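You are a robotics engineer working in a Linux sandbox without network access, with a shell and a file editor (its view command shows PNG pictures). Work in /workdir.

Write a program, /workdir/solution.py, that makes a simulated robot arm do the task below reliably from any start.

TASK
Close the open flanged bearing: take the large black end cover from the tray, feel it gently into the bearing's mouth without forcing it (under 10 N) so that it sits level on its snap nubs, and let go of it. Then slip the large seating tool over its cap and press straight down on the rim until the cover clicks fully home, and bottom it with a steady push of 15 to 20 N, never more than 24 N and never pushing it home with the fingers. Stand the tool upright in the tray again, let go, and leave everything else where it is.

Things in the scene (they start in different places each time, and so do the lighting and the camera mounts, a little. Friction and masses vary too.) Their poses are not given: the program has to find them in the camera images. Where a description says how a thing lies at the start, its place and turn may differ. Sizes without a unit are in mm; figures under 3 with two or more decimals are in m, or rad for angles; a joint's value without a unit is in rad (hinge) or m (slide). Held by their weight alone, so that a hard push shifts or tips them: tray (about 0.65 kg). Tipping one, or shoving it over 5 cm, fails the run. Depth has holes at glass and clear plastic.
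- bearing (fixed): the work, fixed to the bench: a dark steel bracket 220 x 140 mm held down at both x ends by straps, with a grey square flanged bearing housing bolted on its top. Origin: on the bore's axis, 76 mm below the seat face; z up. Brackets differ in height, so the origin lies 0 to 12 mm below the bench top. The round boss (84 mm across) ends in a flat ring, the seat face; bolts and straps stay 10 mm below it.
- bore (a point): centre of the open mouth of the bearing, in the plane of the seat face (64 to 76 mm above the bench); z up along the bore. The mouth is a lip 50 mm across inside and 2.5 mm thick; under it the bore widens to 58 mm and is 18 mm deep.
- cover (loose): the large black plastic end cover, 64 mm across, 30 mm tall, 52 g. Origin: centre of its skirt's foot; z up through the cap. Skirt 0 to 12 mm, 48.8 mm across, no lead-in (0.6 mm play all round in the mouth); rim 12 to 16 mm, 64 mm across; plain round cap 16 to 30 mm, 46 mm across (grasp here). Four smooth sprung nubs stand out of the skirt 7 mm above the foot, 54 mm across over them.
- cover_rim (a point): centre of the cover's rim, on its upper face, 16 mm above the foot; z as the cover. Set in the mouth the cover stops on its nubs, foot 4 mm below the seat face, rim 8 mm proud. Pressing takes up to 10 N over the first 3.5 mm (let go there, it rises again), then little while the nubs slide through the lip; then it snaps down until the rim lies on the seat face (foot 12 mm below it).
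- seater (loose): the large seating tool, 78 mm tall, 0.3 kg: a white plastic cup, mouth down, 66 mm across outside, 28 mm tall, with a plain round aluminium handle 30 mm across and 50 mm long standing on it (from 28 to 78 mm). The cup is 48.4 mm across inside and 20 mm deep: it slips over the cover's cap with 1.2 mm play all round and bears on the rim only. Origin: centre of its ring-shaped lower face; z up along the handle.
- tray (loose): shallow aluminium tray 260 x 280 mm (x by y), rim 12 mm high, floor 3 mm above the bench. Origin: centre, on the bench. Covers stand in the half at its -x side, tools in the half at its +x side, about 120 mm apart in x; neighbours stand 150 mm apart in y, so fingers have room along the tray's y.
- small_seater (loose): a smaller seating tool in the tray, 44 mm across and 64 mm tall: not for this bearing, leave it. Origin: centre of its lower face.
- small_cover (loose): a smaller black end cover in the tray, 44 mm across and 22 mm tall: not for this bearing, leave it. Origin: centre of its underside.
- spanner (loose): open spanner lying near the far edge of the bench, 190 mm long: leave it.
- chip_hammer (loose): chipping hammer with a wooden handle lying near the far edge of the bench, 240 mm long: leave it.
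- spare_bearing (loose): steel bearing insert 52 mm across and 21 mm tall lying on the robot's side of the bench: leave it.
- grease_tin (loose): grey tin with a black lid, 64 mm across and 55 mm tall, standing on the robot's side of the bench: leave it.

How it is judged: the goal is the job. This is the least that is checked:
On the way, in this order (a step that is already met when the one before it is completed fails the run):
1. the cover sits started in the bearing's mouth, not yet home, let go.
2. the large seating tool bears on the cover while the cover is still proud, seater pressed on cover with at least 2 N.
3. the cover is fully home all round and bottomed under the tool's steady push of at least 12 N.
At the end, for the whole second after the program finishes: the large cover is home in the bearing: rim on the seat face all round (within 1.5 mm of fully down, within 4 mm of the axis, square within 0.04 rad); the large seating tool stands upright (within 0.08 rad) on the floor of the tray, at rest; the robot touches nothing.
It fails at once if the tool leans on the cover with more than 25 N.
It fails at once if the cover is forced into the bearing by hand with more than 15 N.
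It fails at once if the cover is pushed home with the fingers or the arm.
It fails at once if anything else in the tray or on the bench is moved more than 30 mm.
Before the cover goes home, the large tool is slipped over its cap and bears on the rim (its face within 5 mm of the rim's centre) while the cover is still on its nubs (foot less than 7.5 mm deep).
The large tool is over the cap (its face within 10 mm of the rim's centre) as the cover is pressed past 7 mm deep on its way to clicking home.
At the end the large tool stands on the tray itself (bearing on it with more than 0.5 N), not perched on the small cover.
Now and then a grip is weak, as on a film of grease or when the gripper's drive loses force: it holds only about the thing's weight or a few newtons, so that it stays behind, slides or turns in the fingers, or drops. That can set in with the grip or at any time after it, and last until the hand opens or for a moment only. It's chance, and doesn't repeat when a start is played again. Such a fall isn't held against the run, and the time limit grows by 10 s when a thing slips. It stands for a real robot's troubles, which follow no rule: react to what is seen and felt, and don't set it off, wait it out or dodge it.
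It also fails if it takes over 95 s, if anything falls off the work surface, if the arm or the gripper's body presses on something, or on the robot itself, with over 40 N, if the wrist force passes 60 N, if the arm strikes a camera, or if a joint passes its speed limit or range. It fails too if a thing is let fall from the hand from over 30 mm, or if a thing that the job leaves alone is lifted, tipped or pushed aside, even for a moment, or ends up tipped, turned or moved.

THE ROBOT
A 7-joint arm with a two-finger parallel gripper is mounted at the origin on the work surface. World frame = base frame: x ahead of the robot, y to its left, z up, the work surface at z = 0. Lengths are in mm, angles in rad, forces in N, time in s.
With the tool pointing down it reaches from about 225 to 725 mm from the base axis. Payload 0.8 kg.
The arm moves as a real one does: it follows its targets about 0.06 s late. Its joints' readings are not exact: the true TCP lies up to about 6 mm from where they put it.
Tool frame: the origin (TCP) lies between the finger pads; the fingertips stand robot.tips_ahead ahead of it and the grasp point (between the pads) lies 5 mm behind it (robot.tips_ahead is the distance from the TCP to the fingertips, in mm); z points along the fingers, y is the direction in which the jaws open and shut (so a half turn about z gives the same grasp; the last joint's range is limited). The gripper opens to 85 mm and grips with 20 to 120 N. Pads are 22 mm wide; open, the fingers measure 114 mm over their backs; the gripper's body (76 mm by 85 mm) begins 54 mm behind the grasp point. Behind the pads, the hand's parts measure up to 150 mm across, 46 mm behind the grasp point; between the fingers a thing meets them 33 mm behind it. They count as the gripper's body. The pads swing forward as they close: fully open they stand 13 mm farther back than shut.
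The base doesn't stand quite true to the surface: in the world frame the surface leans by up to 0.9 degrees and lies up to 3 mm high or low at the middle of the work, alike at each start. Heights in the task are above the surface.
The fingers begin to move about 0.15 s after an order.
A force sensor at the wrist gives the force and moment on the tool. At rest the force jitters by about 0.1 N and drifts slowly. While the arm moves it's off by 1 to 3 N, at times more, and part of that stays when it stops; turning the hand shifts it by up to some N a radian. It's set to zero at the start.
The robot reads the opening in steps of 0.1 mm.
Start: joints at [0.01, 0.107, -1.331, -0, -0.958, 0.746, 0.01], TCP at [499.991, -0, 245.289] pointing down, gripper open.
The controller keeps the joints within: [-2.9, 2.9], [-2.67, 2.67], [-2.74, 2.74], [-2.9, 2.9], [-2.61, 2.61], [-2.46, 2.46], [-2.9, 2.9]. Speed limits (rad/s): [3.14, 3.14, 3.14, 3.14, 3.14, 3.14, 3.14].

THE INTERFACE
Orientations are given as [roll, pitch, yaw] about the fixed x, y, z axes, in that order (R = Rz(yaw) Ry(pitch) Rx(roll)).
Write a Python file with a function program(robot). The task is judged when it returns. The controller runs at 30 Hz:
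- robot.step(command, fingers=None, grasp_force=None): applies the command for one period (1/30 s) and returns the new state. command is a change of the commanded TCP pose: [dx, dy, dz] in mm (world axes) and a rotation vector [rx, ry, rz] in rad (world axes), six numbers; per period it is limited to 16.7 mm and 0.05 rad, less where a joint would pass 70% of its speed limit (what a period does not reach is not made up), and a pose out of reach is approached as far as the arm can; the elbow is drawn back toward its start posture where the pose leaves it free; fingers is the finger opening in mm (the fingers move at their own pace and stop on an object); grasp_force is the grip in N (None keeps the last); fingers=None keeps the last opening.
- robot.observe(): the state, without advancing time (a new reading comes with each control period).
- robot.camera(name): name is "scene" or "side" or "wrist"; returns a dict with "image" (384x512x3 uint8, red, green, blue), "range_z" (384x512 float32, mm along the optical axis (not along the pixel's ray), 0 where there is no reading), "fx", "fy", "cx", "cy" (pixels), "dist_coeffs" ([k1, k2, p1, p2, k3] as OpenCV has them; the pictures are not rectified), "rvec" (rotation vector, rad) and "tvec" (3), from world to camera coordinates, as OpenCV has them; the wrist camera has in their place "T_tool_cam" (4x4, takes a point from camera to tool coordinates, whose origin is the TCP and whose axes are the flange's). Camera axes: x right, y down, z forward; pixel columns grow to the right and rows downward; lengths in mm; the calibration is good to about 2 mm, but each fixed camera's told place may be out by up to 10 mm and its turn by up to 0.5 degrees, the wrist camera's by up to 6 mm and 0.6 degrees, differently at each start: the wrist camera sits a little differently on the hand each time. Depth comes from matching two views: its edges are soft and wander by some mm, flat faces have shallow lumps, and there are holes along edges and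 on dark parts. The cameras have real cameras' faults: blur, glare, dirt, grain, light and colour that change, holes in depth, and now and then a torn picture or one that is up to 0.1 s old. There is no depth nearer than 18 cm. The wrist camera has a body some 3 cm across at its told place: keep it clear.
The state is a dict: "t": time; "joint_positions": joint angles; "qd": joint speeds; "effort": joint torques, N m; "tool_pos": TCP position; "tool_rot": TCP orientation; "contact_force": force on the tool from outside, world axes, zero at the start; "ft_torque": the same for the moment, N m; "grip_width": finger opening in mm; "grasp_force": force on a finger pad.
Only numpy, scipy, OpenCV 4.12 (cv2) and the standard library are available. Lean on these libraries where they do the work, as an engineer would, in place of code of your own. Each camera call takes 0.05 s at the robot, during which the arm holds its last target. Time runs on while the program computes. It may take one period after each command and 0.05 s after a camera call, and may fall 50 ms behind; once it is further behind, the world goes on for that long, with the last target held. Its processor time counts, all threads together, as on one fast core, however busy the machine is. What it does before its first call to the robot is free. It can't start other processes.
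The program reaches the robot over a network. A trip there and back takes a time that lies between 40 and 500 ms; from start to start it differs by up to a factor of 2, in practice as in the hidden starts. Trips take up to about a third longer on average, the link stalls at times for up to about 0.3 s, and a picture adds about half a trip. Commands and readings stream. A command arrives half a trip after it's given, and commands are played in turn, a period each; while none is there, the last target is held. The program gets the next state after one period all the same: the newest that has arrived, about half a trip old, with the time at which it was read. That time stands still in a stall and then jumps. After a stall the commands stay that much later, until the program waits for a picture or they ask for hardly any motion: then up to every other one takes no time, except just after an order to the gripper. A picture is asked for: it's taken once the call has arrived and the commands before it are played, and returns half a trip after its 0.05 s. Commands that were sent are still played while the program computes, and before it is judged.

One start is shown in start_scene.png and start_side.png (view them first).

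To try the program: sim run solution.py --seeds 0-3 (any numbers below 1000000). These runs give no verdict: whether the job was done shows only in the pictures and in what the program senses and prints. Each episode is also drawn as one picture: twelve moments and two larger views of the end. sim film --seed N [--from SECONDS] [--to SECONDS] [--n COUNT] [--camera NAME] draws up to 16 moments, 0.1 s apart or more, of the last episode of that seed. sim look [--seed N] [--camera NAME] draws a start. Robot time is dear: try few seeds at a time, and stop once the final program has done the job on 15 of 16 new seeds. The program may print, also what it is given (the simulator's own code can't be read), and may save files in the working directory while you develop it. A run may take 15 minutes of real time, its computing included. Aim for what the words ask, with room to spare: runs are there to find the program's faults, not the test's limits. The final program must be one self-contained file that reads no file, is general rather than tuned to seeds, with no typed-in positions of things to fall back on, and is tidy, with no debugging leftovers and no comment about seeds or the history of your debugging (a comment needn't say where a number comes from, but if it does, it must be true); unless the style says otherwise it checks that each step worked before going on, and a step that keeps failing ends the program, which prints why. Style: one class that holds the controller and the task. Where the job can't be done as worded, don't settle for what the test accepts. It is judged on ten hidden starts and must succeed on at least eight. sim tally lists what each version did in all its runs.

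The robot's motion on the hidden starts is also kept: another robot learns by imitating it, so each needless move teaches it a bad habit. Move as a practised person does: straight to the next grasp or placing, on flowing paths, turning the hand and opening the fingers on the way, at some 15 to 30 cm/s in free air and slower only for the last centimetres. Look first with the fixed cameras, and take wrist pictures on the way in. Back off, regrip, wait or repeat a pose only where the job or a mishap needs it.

View /workdir/start_scene.png

View /workdir/start_side.png

```bash
cd /workdir; ls -la; sim --help; sim run --help; sim look --help; sim film --help; nproc; python3 -c "import cv2, scipy, numpy; print(cv2.__version__, scipy.__version__, numpy.__version__)"; python3 -c "import matplotlib"
```

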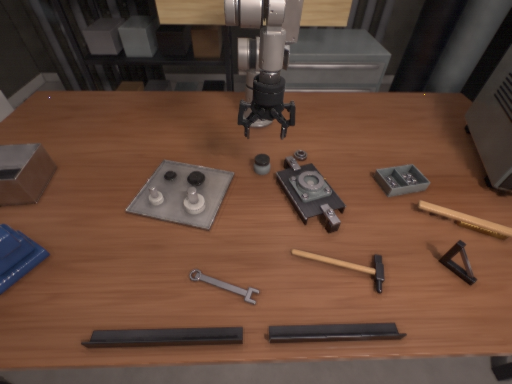

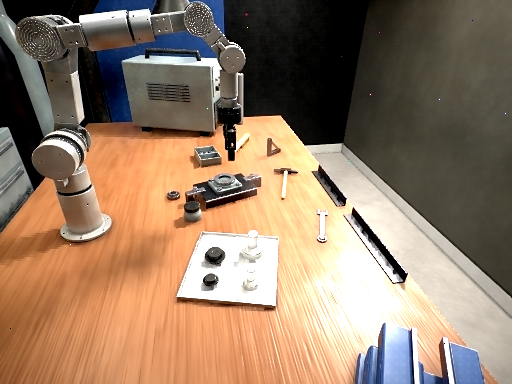

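```text
total 512
drwxr-xr-x  3 agent agent   4096 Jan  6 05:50 .
drwxr-xr-x 23 root  root    4096 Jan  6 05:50 ..
drwxr-xr-x  2 agent agent   4096 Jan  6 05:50 pics
-rw-r--r--  1 agent agent 227608 Jan  1  1970 start_scene.png
-rw-r--r--  1 agent agent 279217 Jan  1  1970 start_side.png
usage: sim [-h] {run,look,film,tally} ...

positional arguments:
  {run,look,film,tally}

options:
  -h, --help            show this help message and exit
usage: sim run [-h] [--seeds SEEDS] [--film] program

positional arguments:
  program

options:
  -h, --help     show this help message and exit
  --seeds SEEDS
  --film
usage: sim look [-h] [--seed SEED] [--camera CAMERA]

options:
  -h, --help       show this help message and exit
  --seed SEED
  --camera CAMERA
usage: sim film [-h] [--seed SEED] [--from START] [--to STOP] [--n N]
                [--camera CAMERA]

options:
  -h, --help       show this help message and exit
  --seed SEED
  --from START
  --to STOP
  --n N
  --camera CAMERA
4
4.12.0 1.16.1 2.3.5
Traceback (most recent call last):
  File "<string>", line 1, in <module>
    import matplotlib
ModuleNotFoundError: No module named 'matplotlib'
```

```bash
cd /workdir; ls pics; for s in 1 2 3; do sim look --seed $s; done; sim look --seed 1 --camera wrist; sim tally; ls pics
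```

```text
picture: /workdir/pics/look_1.png
picture: /workdir/pics/look_2.png
picture: /workdir/pics/look_3.png
picture: /workdir/pics/look_4.png
no runs yet
look_1.png
look_2.png
look_3.png
look_4.png
```

View /workdir/pics/look_1.png

View /workdir/pics/look_2.png

View /workdir/pics/look_3.png

View /workdir/pics/look_4.png

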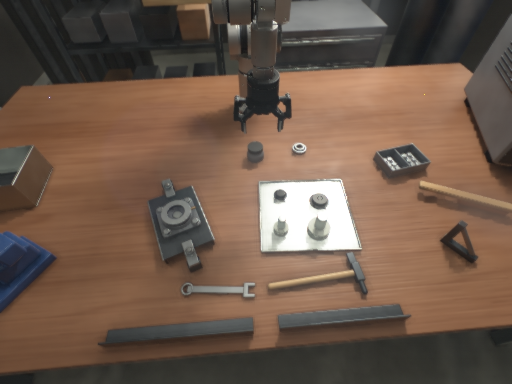

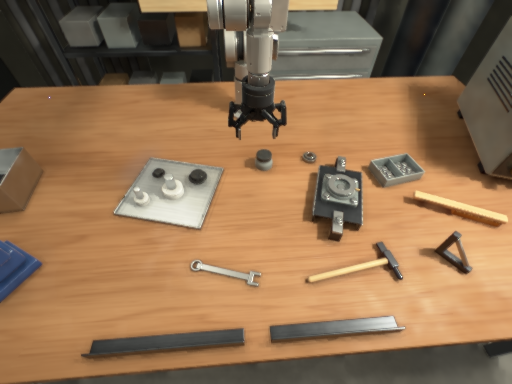

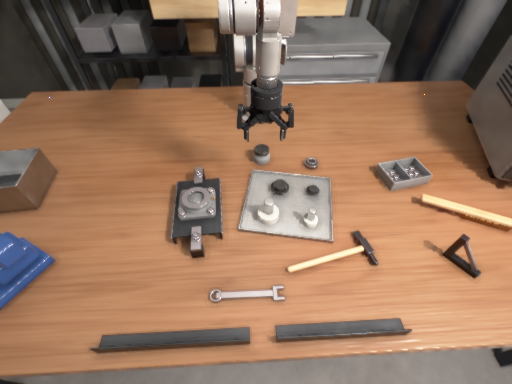

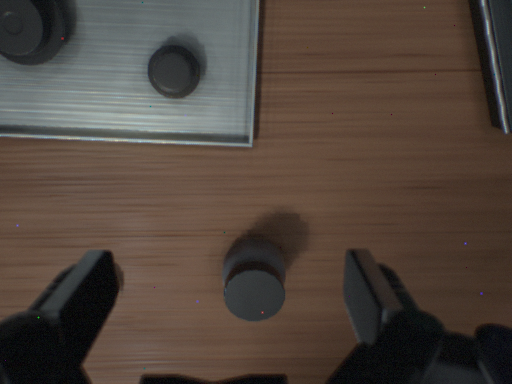

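```bash
mkdir -p /workdir/dev/data; cd /workdir; cat > dev/probe.py <<'EOF'
import numpy as np, pickle, time, os
def program(robot):
    out={}
    s=robot.observe(); print({k:np.round(v,3) for k,v in s.items()}, robot.tips_ahead, [a for a in dir(robot) if not a.startswith('_')])
    out['s0']=s
    for n in ['scene','side','wrist']:
        out[n]=robot.camera(n); print(n, robot.observe()['t'])
    log=[]
    for i in range(30):
        log.append(robot.step([0,0,3 if i<10 else 0,0,0,0]))
    out['log']=log
    for l in log[:30:2]: print(round(l['t'],3), np.round(l['tool_pos'],2), np.round(l['contact_force'],2))
    k=len(os.listdir('/workdir/dev/data'))
    pickle.dump(out,open('/workdir/dev/data/p%d_%d.pkl'%(k,os.getpid()),'wb'))
EOF
sim run dev/probe.py --seeds 0-0; ls dev/data
```

```text
seed 0: ran (2.82 s)
  peaks (forces smoothed over 0.04 s; joint_speed as a share of its limit): {'wrist_N': 1.62, 'joint_speed': 0.09}
  printed:
    {'t': np.float64(0.0), 'joint_positions': array([ 1.000e-02,  1.160e-01, -1.342e+00,  1.000e-03, -9.610e-01,
            7.460e-01,  1.000e-02]), 'qd': array([ 0.001, -0.021,  0.018, -0.001,  0.01 ,  0.002,  0.   ]), 'effort': array([ -0.167, -25.579,  21.359,  -0.784,   1.696,   0.147,   0.045]), 'tool_pos': array([4.94733e+02, 4.18000e-01, 2.35151e+02]), 'tool_rot': array([-3.141,  0.023,  0.   ]), 'contact_force': array([0., 0., 0.]), 'ft_torque': array([-0.003, -0.002, -0.004]), 'grasp_force': np.float64(0.0), 'grip_width': np.float64(85.347)} 14.0 ['Unreachable', 'camera', 'observe', 'step', 'tips_ahead']
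    scene 0.1167
    side 0.2583
    wrist 0.4417
    0.475 [4.9479e+02 4.3000e-01 2.3526e+02] [ 0.07 -0.23 -0.21]
    0.542 [4.9437e+02 4.9000e-01 2.3458e+02] [-0.31  0.09 -1.03]
    0.608 [493.69   0.58 236.57] [-1.48  0.47 -1.7 ]
    0.675 [4.9554e+02 4.6000e-01 2.4448e+02] [-1.77  0.51 -0.46]
    0.717 [4.9728e+02 4.9000e-01 2.5119e+02] [-0.96 -0.66 -0.12]
    0.808 [499.22   0.5  263.91] [-1.08 -0.1   0.05]
    0.875 [4.9981e+02 3.9000e-01 2.6970e+02] [ 0.23 -0.16 -0.41]
    0.95 [4.9962e+02 3.3000e-01 2.7425e+02] [-0.51 -0.56 -0.22]
    1.017 [5.0027e+02 1.5000e-01 2.7578e+02] [0.33 0.07 0.23]
    1.075 [4.9958e+02 2.4000e-01 2.7486e+02] [-0.43  0.61 -0.39]
    1.142 [4.9959e+02 1.5000e-01 2.7464e+02] [ 0.05  0.29 -0.71]
    1.217 [5.0000e+02 2.2000e-01 2.7564e+02] [0.23 0.32 0.01]
    1.283 [4.9963e+02 1.7000e-01 2.7496e+02] [-0.4   0.12 -0.18]
    1.342 [4.9954e+02 1.8000e-01 2.7467e+02] [-0.19  0.24 -1.04]
    1.408 [4.9989e+02 8.0000e-02 2.7543e+02] [-0.    0.59 -0.14]
seed 0 drawn, picture: /workdir/pics/film_1_0.png
1 run
p0_1125.pkl
```

```bash
cd /workdir; cat > dev/show.py <<'EOF'
import pickle,sys,numpy as np,cv2
np.set_printoptions(precision=3,suppress=True,linewidth=200)
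d=pickle.load(open(sys.argv[1],'rb'))
for n in ['scene','side','wrist']:
    c=d[n]; print(n,{k:v for k,v in c.items() if k not in('image','range_z')})
ims=[]
for n in ['scene','side','wrist']:
    c=d[n]; z=c['range_z']; v=z[z>0]; lo,hi=np.percentile(v,[1,90])
    zi=cv2.applyColorMap(np.clip((z-lo)/(hi-lo)*255,0,255).astype(np.uint8),cv2.COLORMAP_TURBO); zi[z==0]=0
    ims.append(np.vstack([c['image'][...,::-1],zi]))
cv2.imwrite('pics/tmp.png',np.hstack(ims))
for l in d['log']: print(round(l['t'],3), l['tool_pos'], l['tool_rot'], l['contact_force'])
EOF
python3 dev/show.py dev/data/p0*.pkl
```

View /workdir/pics/tmp.png

View /workdir/pics/film_1_0.png

```text
scene {'fx': 264.21333333333337, 'fy': 264.21333333333337, 'cx': 255.5, 'cy': 191.5, 'dist_coeffs': array([-0.003,  0.001,  0.   ,  0.   ,  0.   ]), 'rvec': array([ 1.861,  1.704, -0.632]), 'tvec': array([ -28.56 , -361.907, 1237.598])}
side {'fx': 320.08000000000004, 'fy': 320.08000000000004, 'cx': 248.14000000000001, 'cy': 198.45999999999998, 'dist_coeffs': array([0.028, 0.   , 0.   , 0.   , 0.   ]), 'rvec': array([ 2.128, -0.209,  0.097]), 'tvec': array([-544.886,  107.128, 1124.389])}
wrist {'fx': 391.672, 'fy': 391.672, 'cx': 253.02800000000002, 'cy': 173.652, 'dist_coeffs': array([0., 0., 0., 0., 0.]), 'T_tool_cam': array([[   0.   ,   -0.955,   -0.295,   76.523],
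       [   1.   ,   -0.   ,    0.001,    5.923],
       [  -0.001,   -0.295,    0.955, -128.776],
       [   0.   ,    0.   ,    0.   ,    1.   ]])}
0.475 [494.793   0.425 235.263] [-3.141  0.023  0.   ] [ 0.075 -0.23  -0.207]
0.508 [494.568   0.482 234.883] [-3.141  0.024  0.   ] [-0.329  0.168 -0.433]
0.542 [494.372   0.49  234.579] [-3.14   0.025  0.   ] [-0.307  0.092 -1.032]
0.583 [493.836   0.589 235.132] [-3.14   0.027  0.   ] [-1.261  0.222 -2.327]
0.608 [493.685   0.58  236.575] [-3.14   0.028  0.   ] [-1.479  0.473 -1.696]
0.642 [494.409   0.49  239.857] [-3.14   0.026  0.   ] [-0.473  1.224 -1.431]
0.675 [495.537   0.457 244.481] [-3.14   0.022  0.   ] [-1.77   0.506 -0.463]
0.708 [496.954   0.493 249.849] [-3.14   0.016  0.   ] [-1.367 -0.381  0.147]
0.717 [497.283   0.486 251.189] [-3.14   0.015  0.   ] [-0.964 -0.663 -0.124]
0.775 [498.929   0.551 259.834] [-3.14   0.007  0.   ] [-1.102  0.424  1.223]
0.808 [499.224   0.499 263.907] [-3.14   0.005  0.   ] [-1.076 -0.099  0.051]
0.842 [499.636   0.452 267.199] [-3.14   0.003  0.   ] [-0.278 -0.334  0.662]
0.875 [499.815   0.393 269.698] [-3.141  0.002  0.   ] [ 0.228 -0.158 -0.407]
0.917 [499.272   0.467 272.352] [-3.141  0.004  0.   ] [-0.737  0.02  -0.937]
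0.95 [499.618   0.329 274.247] [-3.141  0.002  0.   ] [-0.51  -0.564 -0.215]
0.975 [500.078   0.242 275.216] [-3.141 -0.     0.   ] [-0.482 -0.085  0.169]
1.017 [500.274   0.147 275.784] [-3.141 -0.001  0.   ] [0.328 0.075 0.233]
1.05 [499.881   0.215 275.357] [-3.141  0.     0.   ] [-0.155  0.233  0.02 ]
1.075 [499.581   0.24  274.861] [-3.141  0.002  0.   ] [-0.428  0.605 -0.394]
1.117 [499.544   0.182 274.452] [-3.141  0.002  0.   ] [-0.187  0.335 -0.921]
1.142 [499.587   0.151 274.64 ] [-3.141  0.002  0.   ] [ 0.046  0.293 -0.708]
1.175 [499.722   0.152 275.198] [-3.141  0.001  0.   ] [-0.091 -0.277 -0.188]
1.217 [499.996   0.223 275.637] [-3.141 -0.     0.   ] [0.234 0.322 0.013]
1.25 [499.939   0.205 275.432] [-3.141 -0.     0.   ] [0.006 0.223 0.007]
1.283 [499.63    0.174 274.96 ] [-3.141  0.001  0.   ] [-0.405  0.117 -0.177]
1.317 [499.471   0.16  274.617] [-3.141  0.002  0.   ] [-0.517  0.067 -0.802]
1.342 [499.542   0.183 274.673] [-3.141  0.002  0.   ] [-0.192  0.235 -1.037]
1.383 [499.77    0.154 275.145] [-3.141  0.001  0.   ] [ 0.048  0.559 -0.113]
1.408 [499.886   0.077 275.428] [3.142 0.    0.   ] [-0.001  0.588 -0.144]
1.442 [499.926  -0.039 275.521] [ 3.141 -0.    -0.   ] [-0.152  0.015 -0.085]
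```

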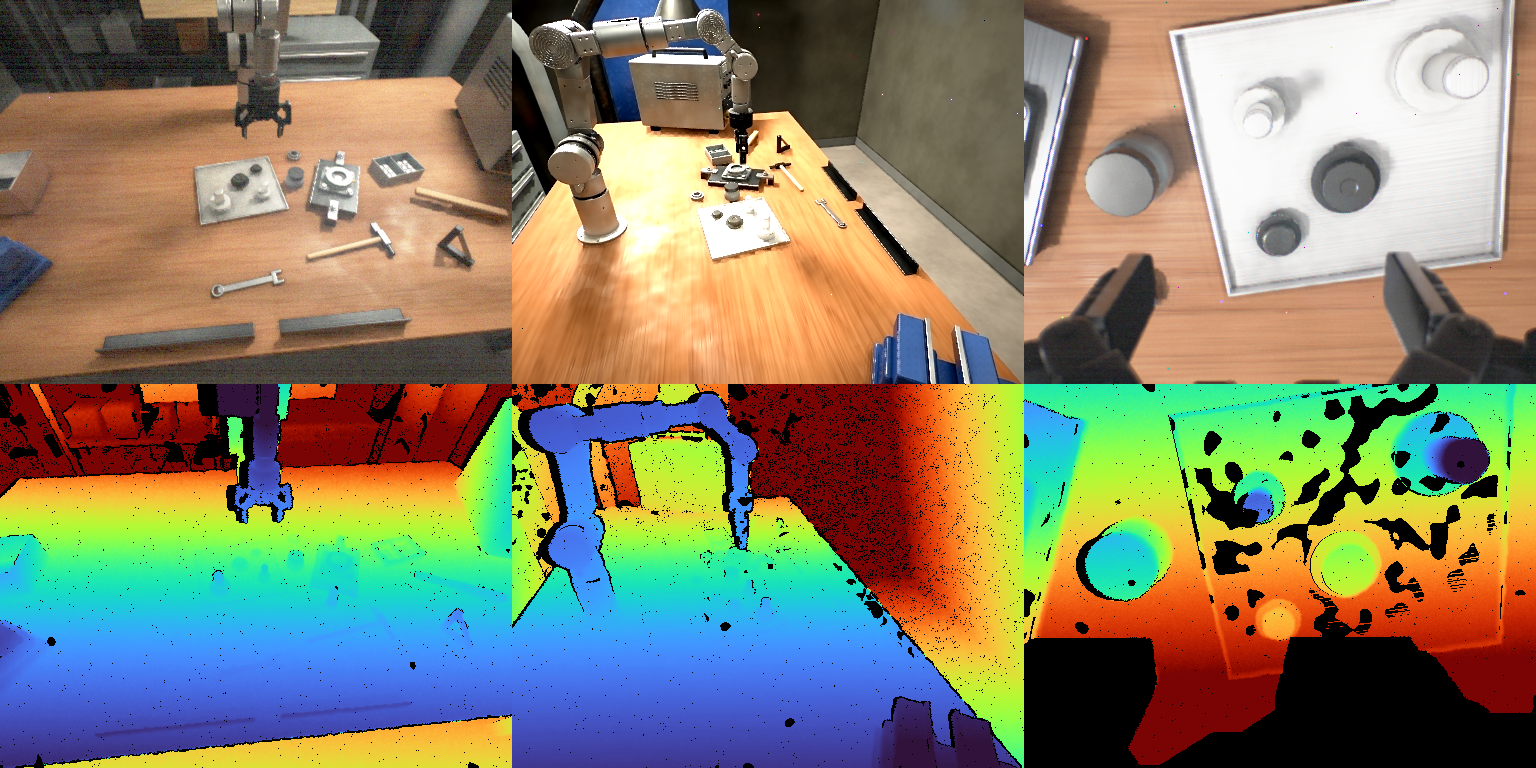

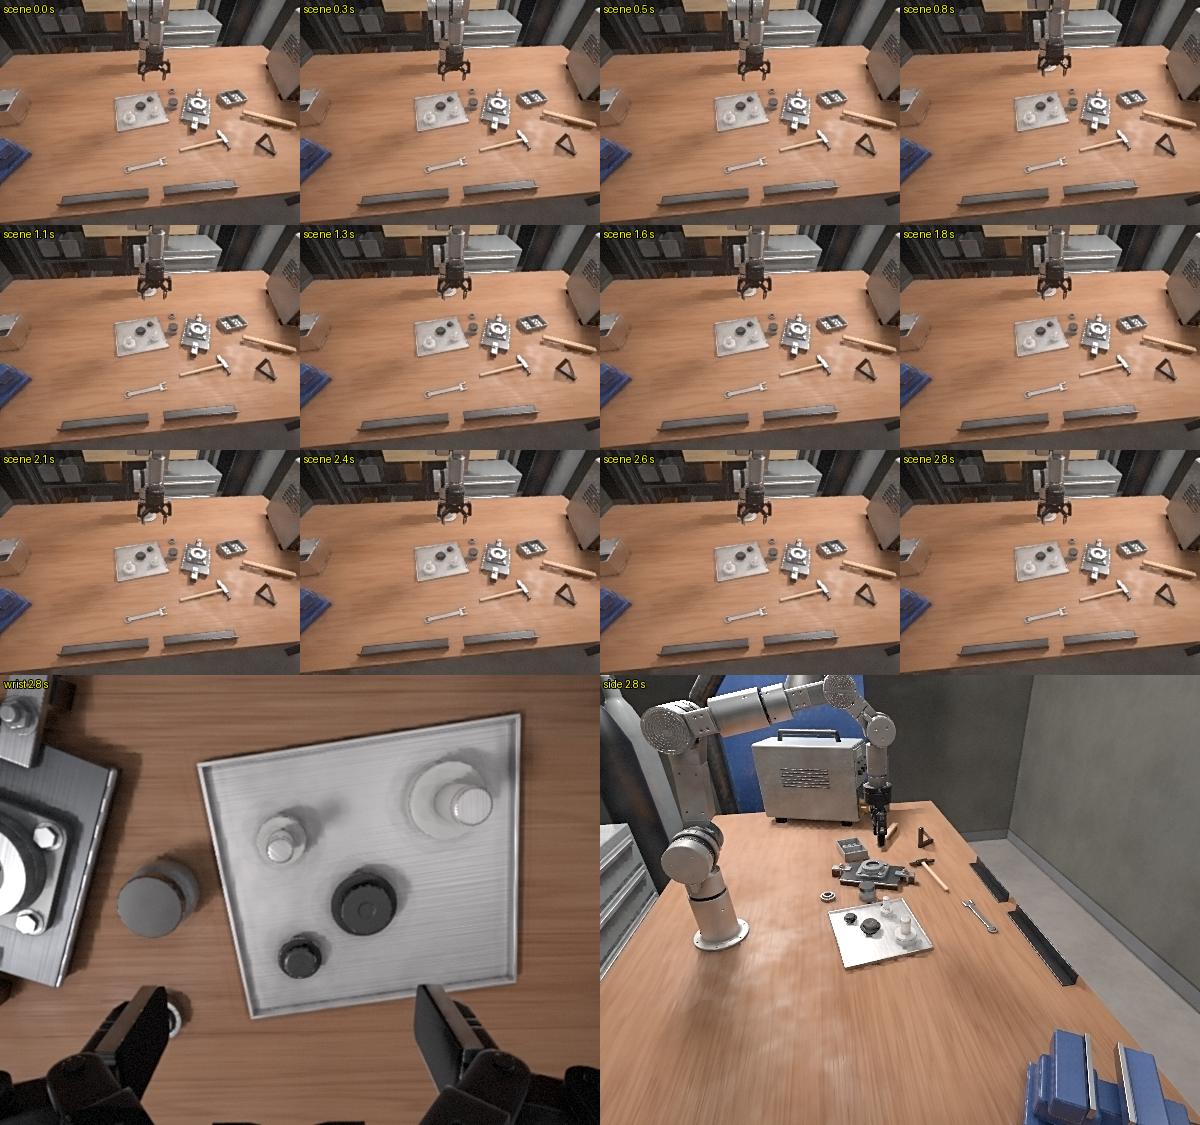

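```bash
cd /workdir; cat > dev/probe.py <<'EOF'
import numpy as np, pickle, time, os
def program(robot):
    out={}
    out['s0']=robot.observe()
    ts=[]
    for n in ['scene','side','wrist']:
        out[n]=robot.camera(n); ts.append(robot.observe()['t'])
    out['s1']=robot.observe()
    print(ts, out['s0']['tool_pos'], out['s1']['tool_pos'])
    pickle.dump(out,open('/workdir/dev/data/s_%d.pkl'%(time.time()*1000),'wb'))
EOF
for s in 1 2 3 4 5 6 7; do sim run dev/probe.py --seeds $s-$s | grep -A1 printed | tail -1;  mv dev/data/s_*.pkl dev/data/start$s.pkl; done; mv dev/data/p0*.pkl dev/data/start0.pkl; ls dev/data
```

```text
    [0.1, 0.25, 0.3833] [4.94689953e+02 4.20906079e-01 2.35113471e+02] [494.42273135   0.51441014 234.70261875]
    [0.1167, 0.3, 0.475] [4.94674067e+02 4.57103559e-01 2.35120579e+02] [4.94767220e+02 4.66337018e-01 2.35245946e+02]
    [0.125, 0.275, 0.4333] [4.94709949e+02 4.38771712e-01 2.35113154e+02] [4.94724790e+02 4.78113385e-01 2.35223924e+02]
    [0.1083, 0.2667, 0.4167] [4.94703366e+02 4.47446744e-01 2.35118451e+02] [494.63626023   0.50838536 235.09319595]
    [0.1167, 0.4583, 0.6083] [4.94718154e+02 4.18853023e-01 2.35133877e+02] [4.94569279e+02 4.91968415e-01 2.34919675e+02]
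    [0.1, 0.2583, 0.3833] [4.94666288e+02 4.06476824e-01 2.35131870e+02] [494.45441419   0.52361667 234.68534467]
    [0.1167, 0.2667, 0.4333] [4.94707452e+02 3.92651273e-01 2.35110252e+02] [4.94795457e+02 4.70384958e-01 2.35281950e+02]
start0.pkl
start1.pkl
start2.pkl
start3.pkl
start4.pkl
start5.pkl
start6.pkl
start7.pkl
```

```bash
cd /workdir; cat > dev/hm.py <<'EOF'
import pickle,sys,numpy as np,cv2
np.set_printoptions(precision=3,suppress=True,linewidth=200)
def cloud(c):
    K=np.array([[c['fx'],0,c['cx']],[0,c['fy'],c['cy']],[0,0,1]])
    u,v=np.meshgrid(np.arange(512.),np.arange(384.))
    n=cv2.undistortPoints(np.stack([u,v],-1).reshape(-1,1,2),K,np.array(c['dist_coeffs'])).reshape(-1,2)
    z=c['range_z'].ravel()
    P=np.c_[n*z[:,None],z]
    R=cv2.Rodrigues(np.array(c['rvec']))[0]
    W=(P-c['tvec'])@R
    return W[z>0], c['image'].reshape(-1,3)[z>0], -R.T@c['tvec']
rows=[]
for s in map(int,sys.argv[1:]):
    d=pickle.load(open('dev/data/start%d.pkl'%s,'rb'))
    ims=[]
    for n in ['scene','side']:
        W,col,o=cloud(d[n])
        m=(W[:,0]>200)&(W[:,0]<800)&(abs(W[:,1])<450)&(W[:,2]<130)
        W=W[m];col=col[m]
        k=abs(W[:,2])<25
        for th in (12,6,4,3):
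            A=np.c_[W[:,:2],np.ones(len(W))]
            p=np.linalg.lstsq(A[k],W[k,2],rcond=None)[0]; h=W[:,2]-A@p; k=abs(h)<th
        print(s,n,o,p*[57,57,1],p@[500,0,1],h[k].std())
        H=np.zeros((400,600,3),np.uint8);C=H.copy()
        cm=cv2.applyColorMap(np.clip((h+5)/95*255,0,255).astype(np.uint8)[:,None],cv2.COLORMAP_TURBO)[:,0]
        for i in np.argsort(h):
            x,y=int((W[i,1]+450)/1.5),int((W[i,0]-200)/1.5)
            H[max(y-1,0):y+2,max(x-1,0):x+2]=cm[i];C[max(y-1,0):y+2,max(x-1,0):x+2]=col[i][::-1]
        ims.append(H)
        if n=='scene': ims.append(C)
    rows.append(np.hstack(ims))
cv2.imwrite('pics/tmp.png',np.vstack(rows))
EOF
python3 dev/hm.py 0 1 2 3; cp pics/tmp.png pics/tmp2.png; python3 dev/hm.py 4 5 6 7
```

View /workdir/pics/tmp2.png

View /workdir/pics/tmp.png

```text
0 scene [1089.16   -83.585  685.7  ] [-0.046  0.665 11.021] 10.619870261074377 1.5590601631071104
0 side [ 376.519 -979.937  685.992] [-0.16   0.57  -0.756] -2.16150330112905 1.5463076037607684
1 scene [1075.054  -61.65   682.372] [ 0.408  0.521 -8.378] -4.802276203647255 1.5724605983294075
1 side [ 393.123 -982.898  682.342] [ 0.102  0.356 -5.113] -4.220101905226671 1.5338333607732633
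2 scene [1060.435  -54.073  676.311] [ 0.045  0.638 -1.157] -0.7598110198255766 1.5503870192156517
2 side [ 379.195 -969.572  691.191] [ 0.558  0.46  -1.023] 3.875695320991912 1.5737842620067068
3 scene [1078.916  -52.593  676.273] [ 0.247  0.14  -4.082] -1.9161271108038855 1.5550866468918567
3 side [ 393.117 -966.181  682.363] [ 0.4   -0.012 -5.83 ] -2.3213205091403823 1.526361837451951
4 scene [1103.484  -64.614  675.702] [-0.01   0.245  8.995] 8.904623117864235 1.5614374243248788
4 side [ 370.505 -974.188  682.204] [0.109 0.538 1.63 ] 2.583489919017015 1.529043789927532
5 scene [1103.273  -61.409  680.363] [-0.     0.165  6.114] 6.111339281986565 1.5746025397521342
5 side [ 379.957 -983.884  702.854] [0.33  0.638 6.527] 9.423505664323187 1.5363443319785313
6 scene [1092.141  -52.28   690.273] [0.305 0.418 0.687] 3.3617620924591245 1.5707870532588124
6 side [ 376.446 -952.406  675.843] [0.556 0.342 2.605] 7.4834725427987046 1.514929272480621
7 scene [1061.428  -71.96   659.495] [-0.028  0.495  5.505] 5.25607086205926 1.5538523324282412
7 side [ 368.924 -982.996  681.518] [0.236 0.483 1.071] 3.137942404550981 1.5336245374349224
```

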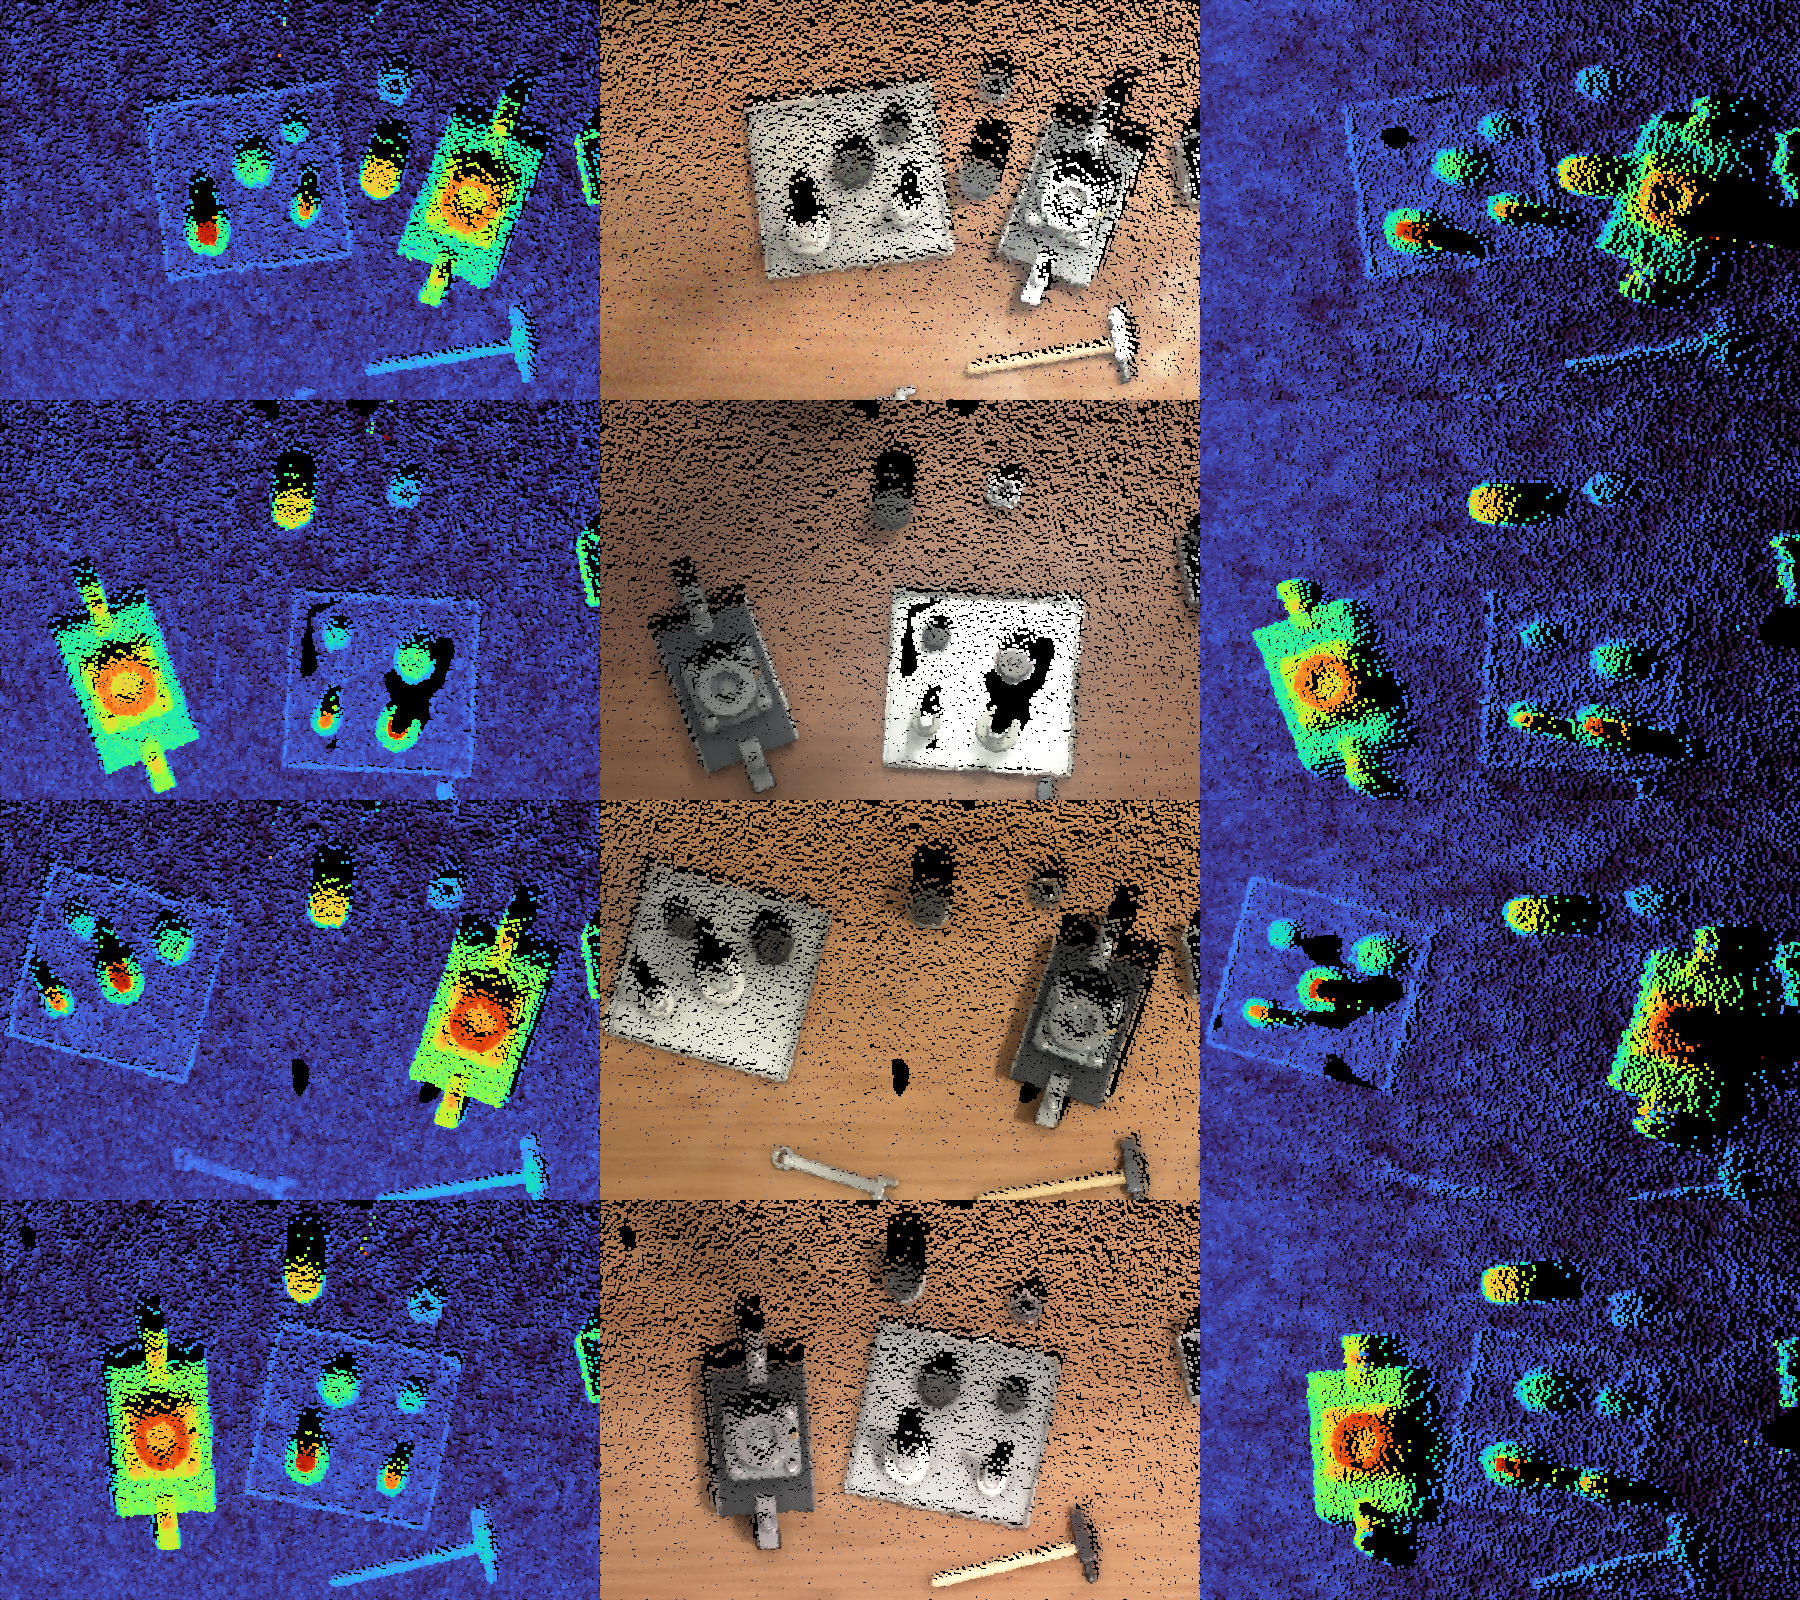

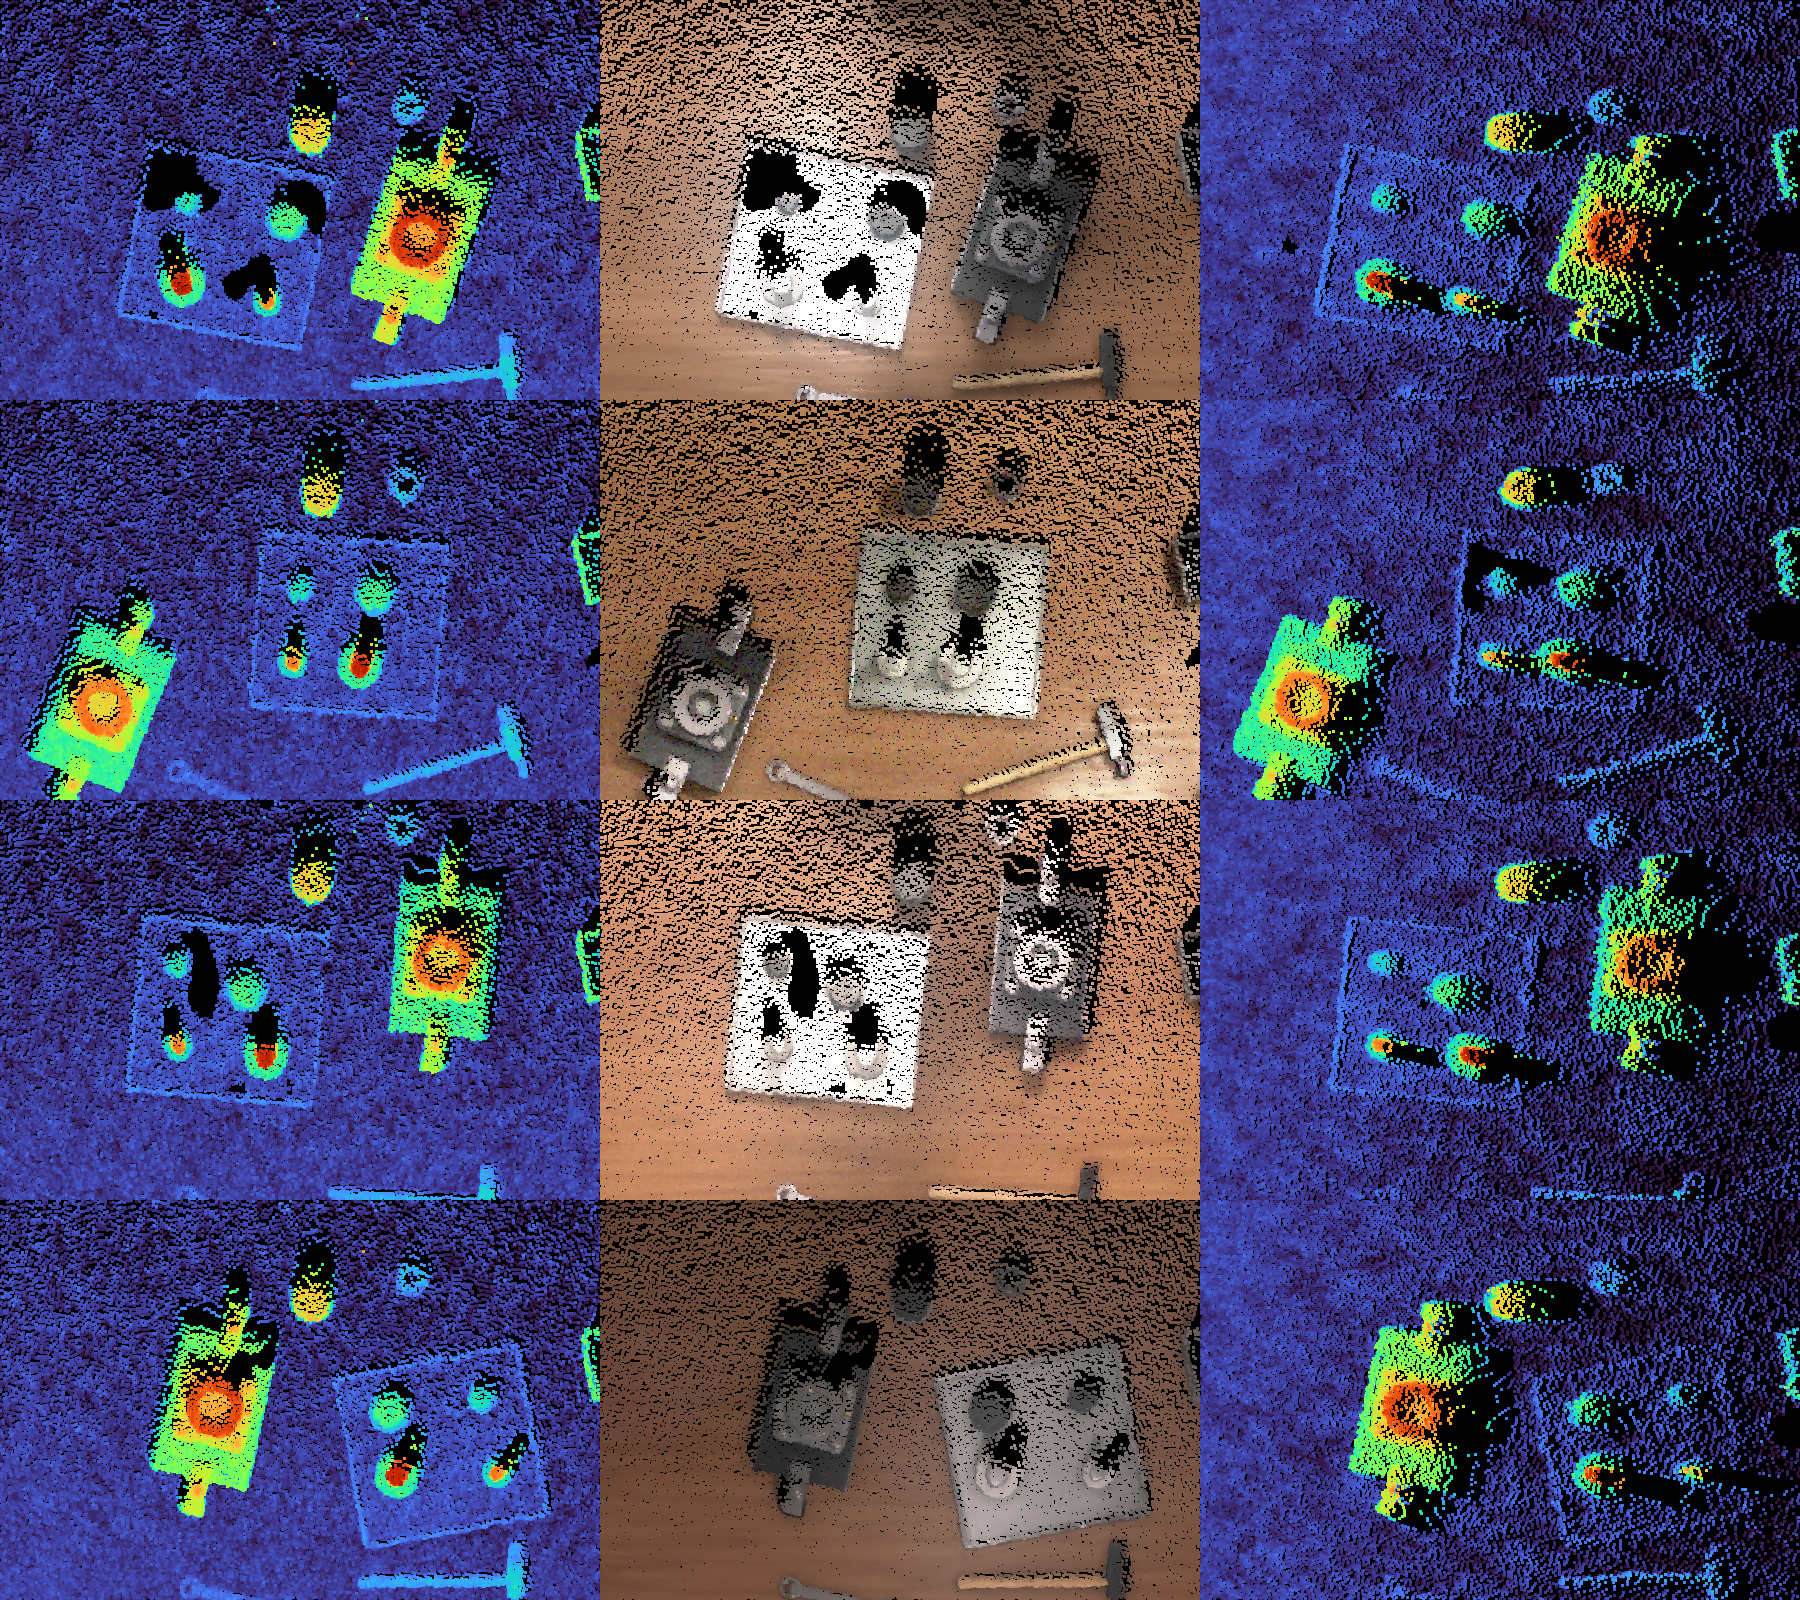

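```bash
cd /workdir; cat > dev/f.py <<'EOF'
import pickle,sys,numpy as np,cv2
np.set_printoptions(precision=4,suppress=True,linewidth=200)
ims=[]
for s in range(8):
    d=pickle.load(open('dev/data/start%d.pkl'%s,'rb')); c=d['wrist']
    print(s,c['fx'],c['cx'],c['cy'],c['dist_coeffs'],c['T_tool_cam'][:3].ravel(), d['s1']['grip_width'])
    im=c['image'][220:,:,::-1]
    im=(255*(im/255.)**0.6).astype(np.uint8)
    ims.append(cv2.resize(im,None,fx=1.9,fy=1.9,interpolation=cv2.INTER_CUBIC))
cv2.imwrite('pics/tmp.png',np.vstack([np.hstack(ims[i:i+2]) for i in range(0,8,2)]))
EOF
python3 dev/f.py
```

View /workdir/pics/tmp.png

```text
Traceback (most recent call last):
  File "/workdir/dev/f.py", line 6, in <module>
    print(s,c['fx'],c['cx'],c['cy'],c['dist_coeffs'],c['T_tool_cam'][:3].ravel(), d['s1']['grip_width'])
                                                                                  ~^^^^^^
KeyError: 's1'
```

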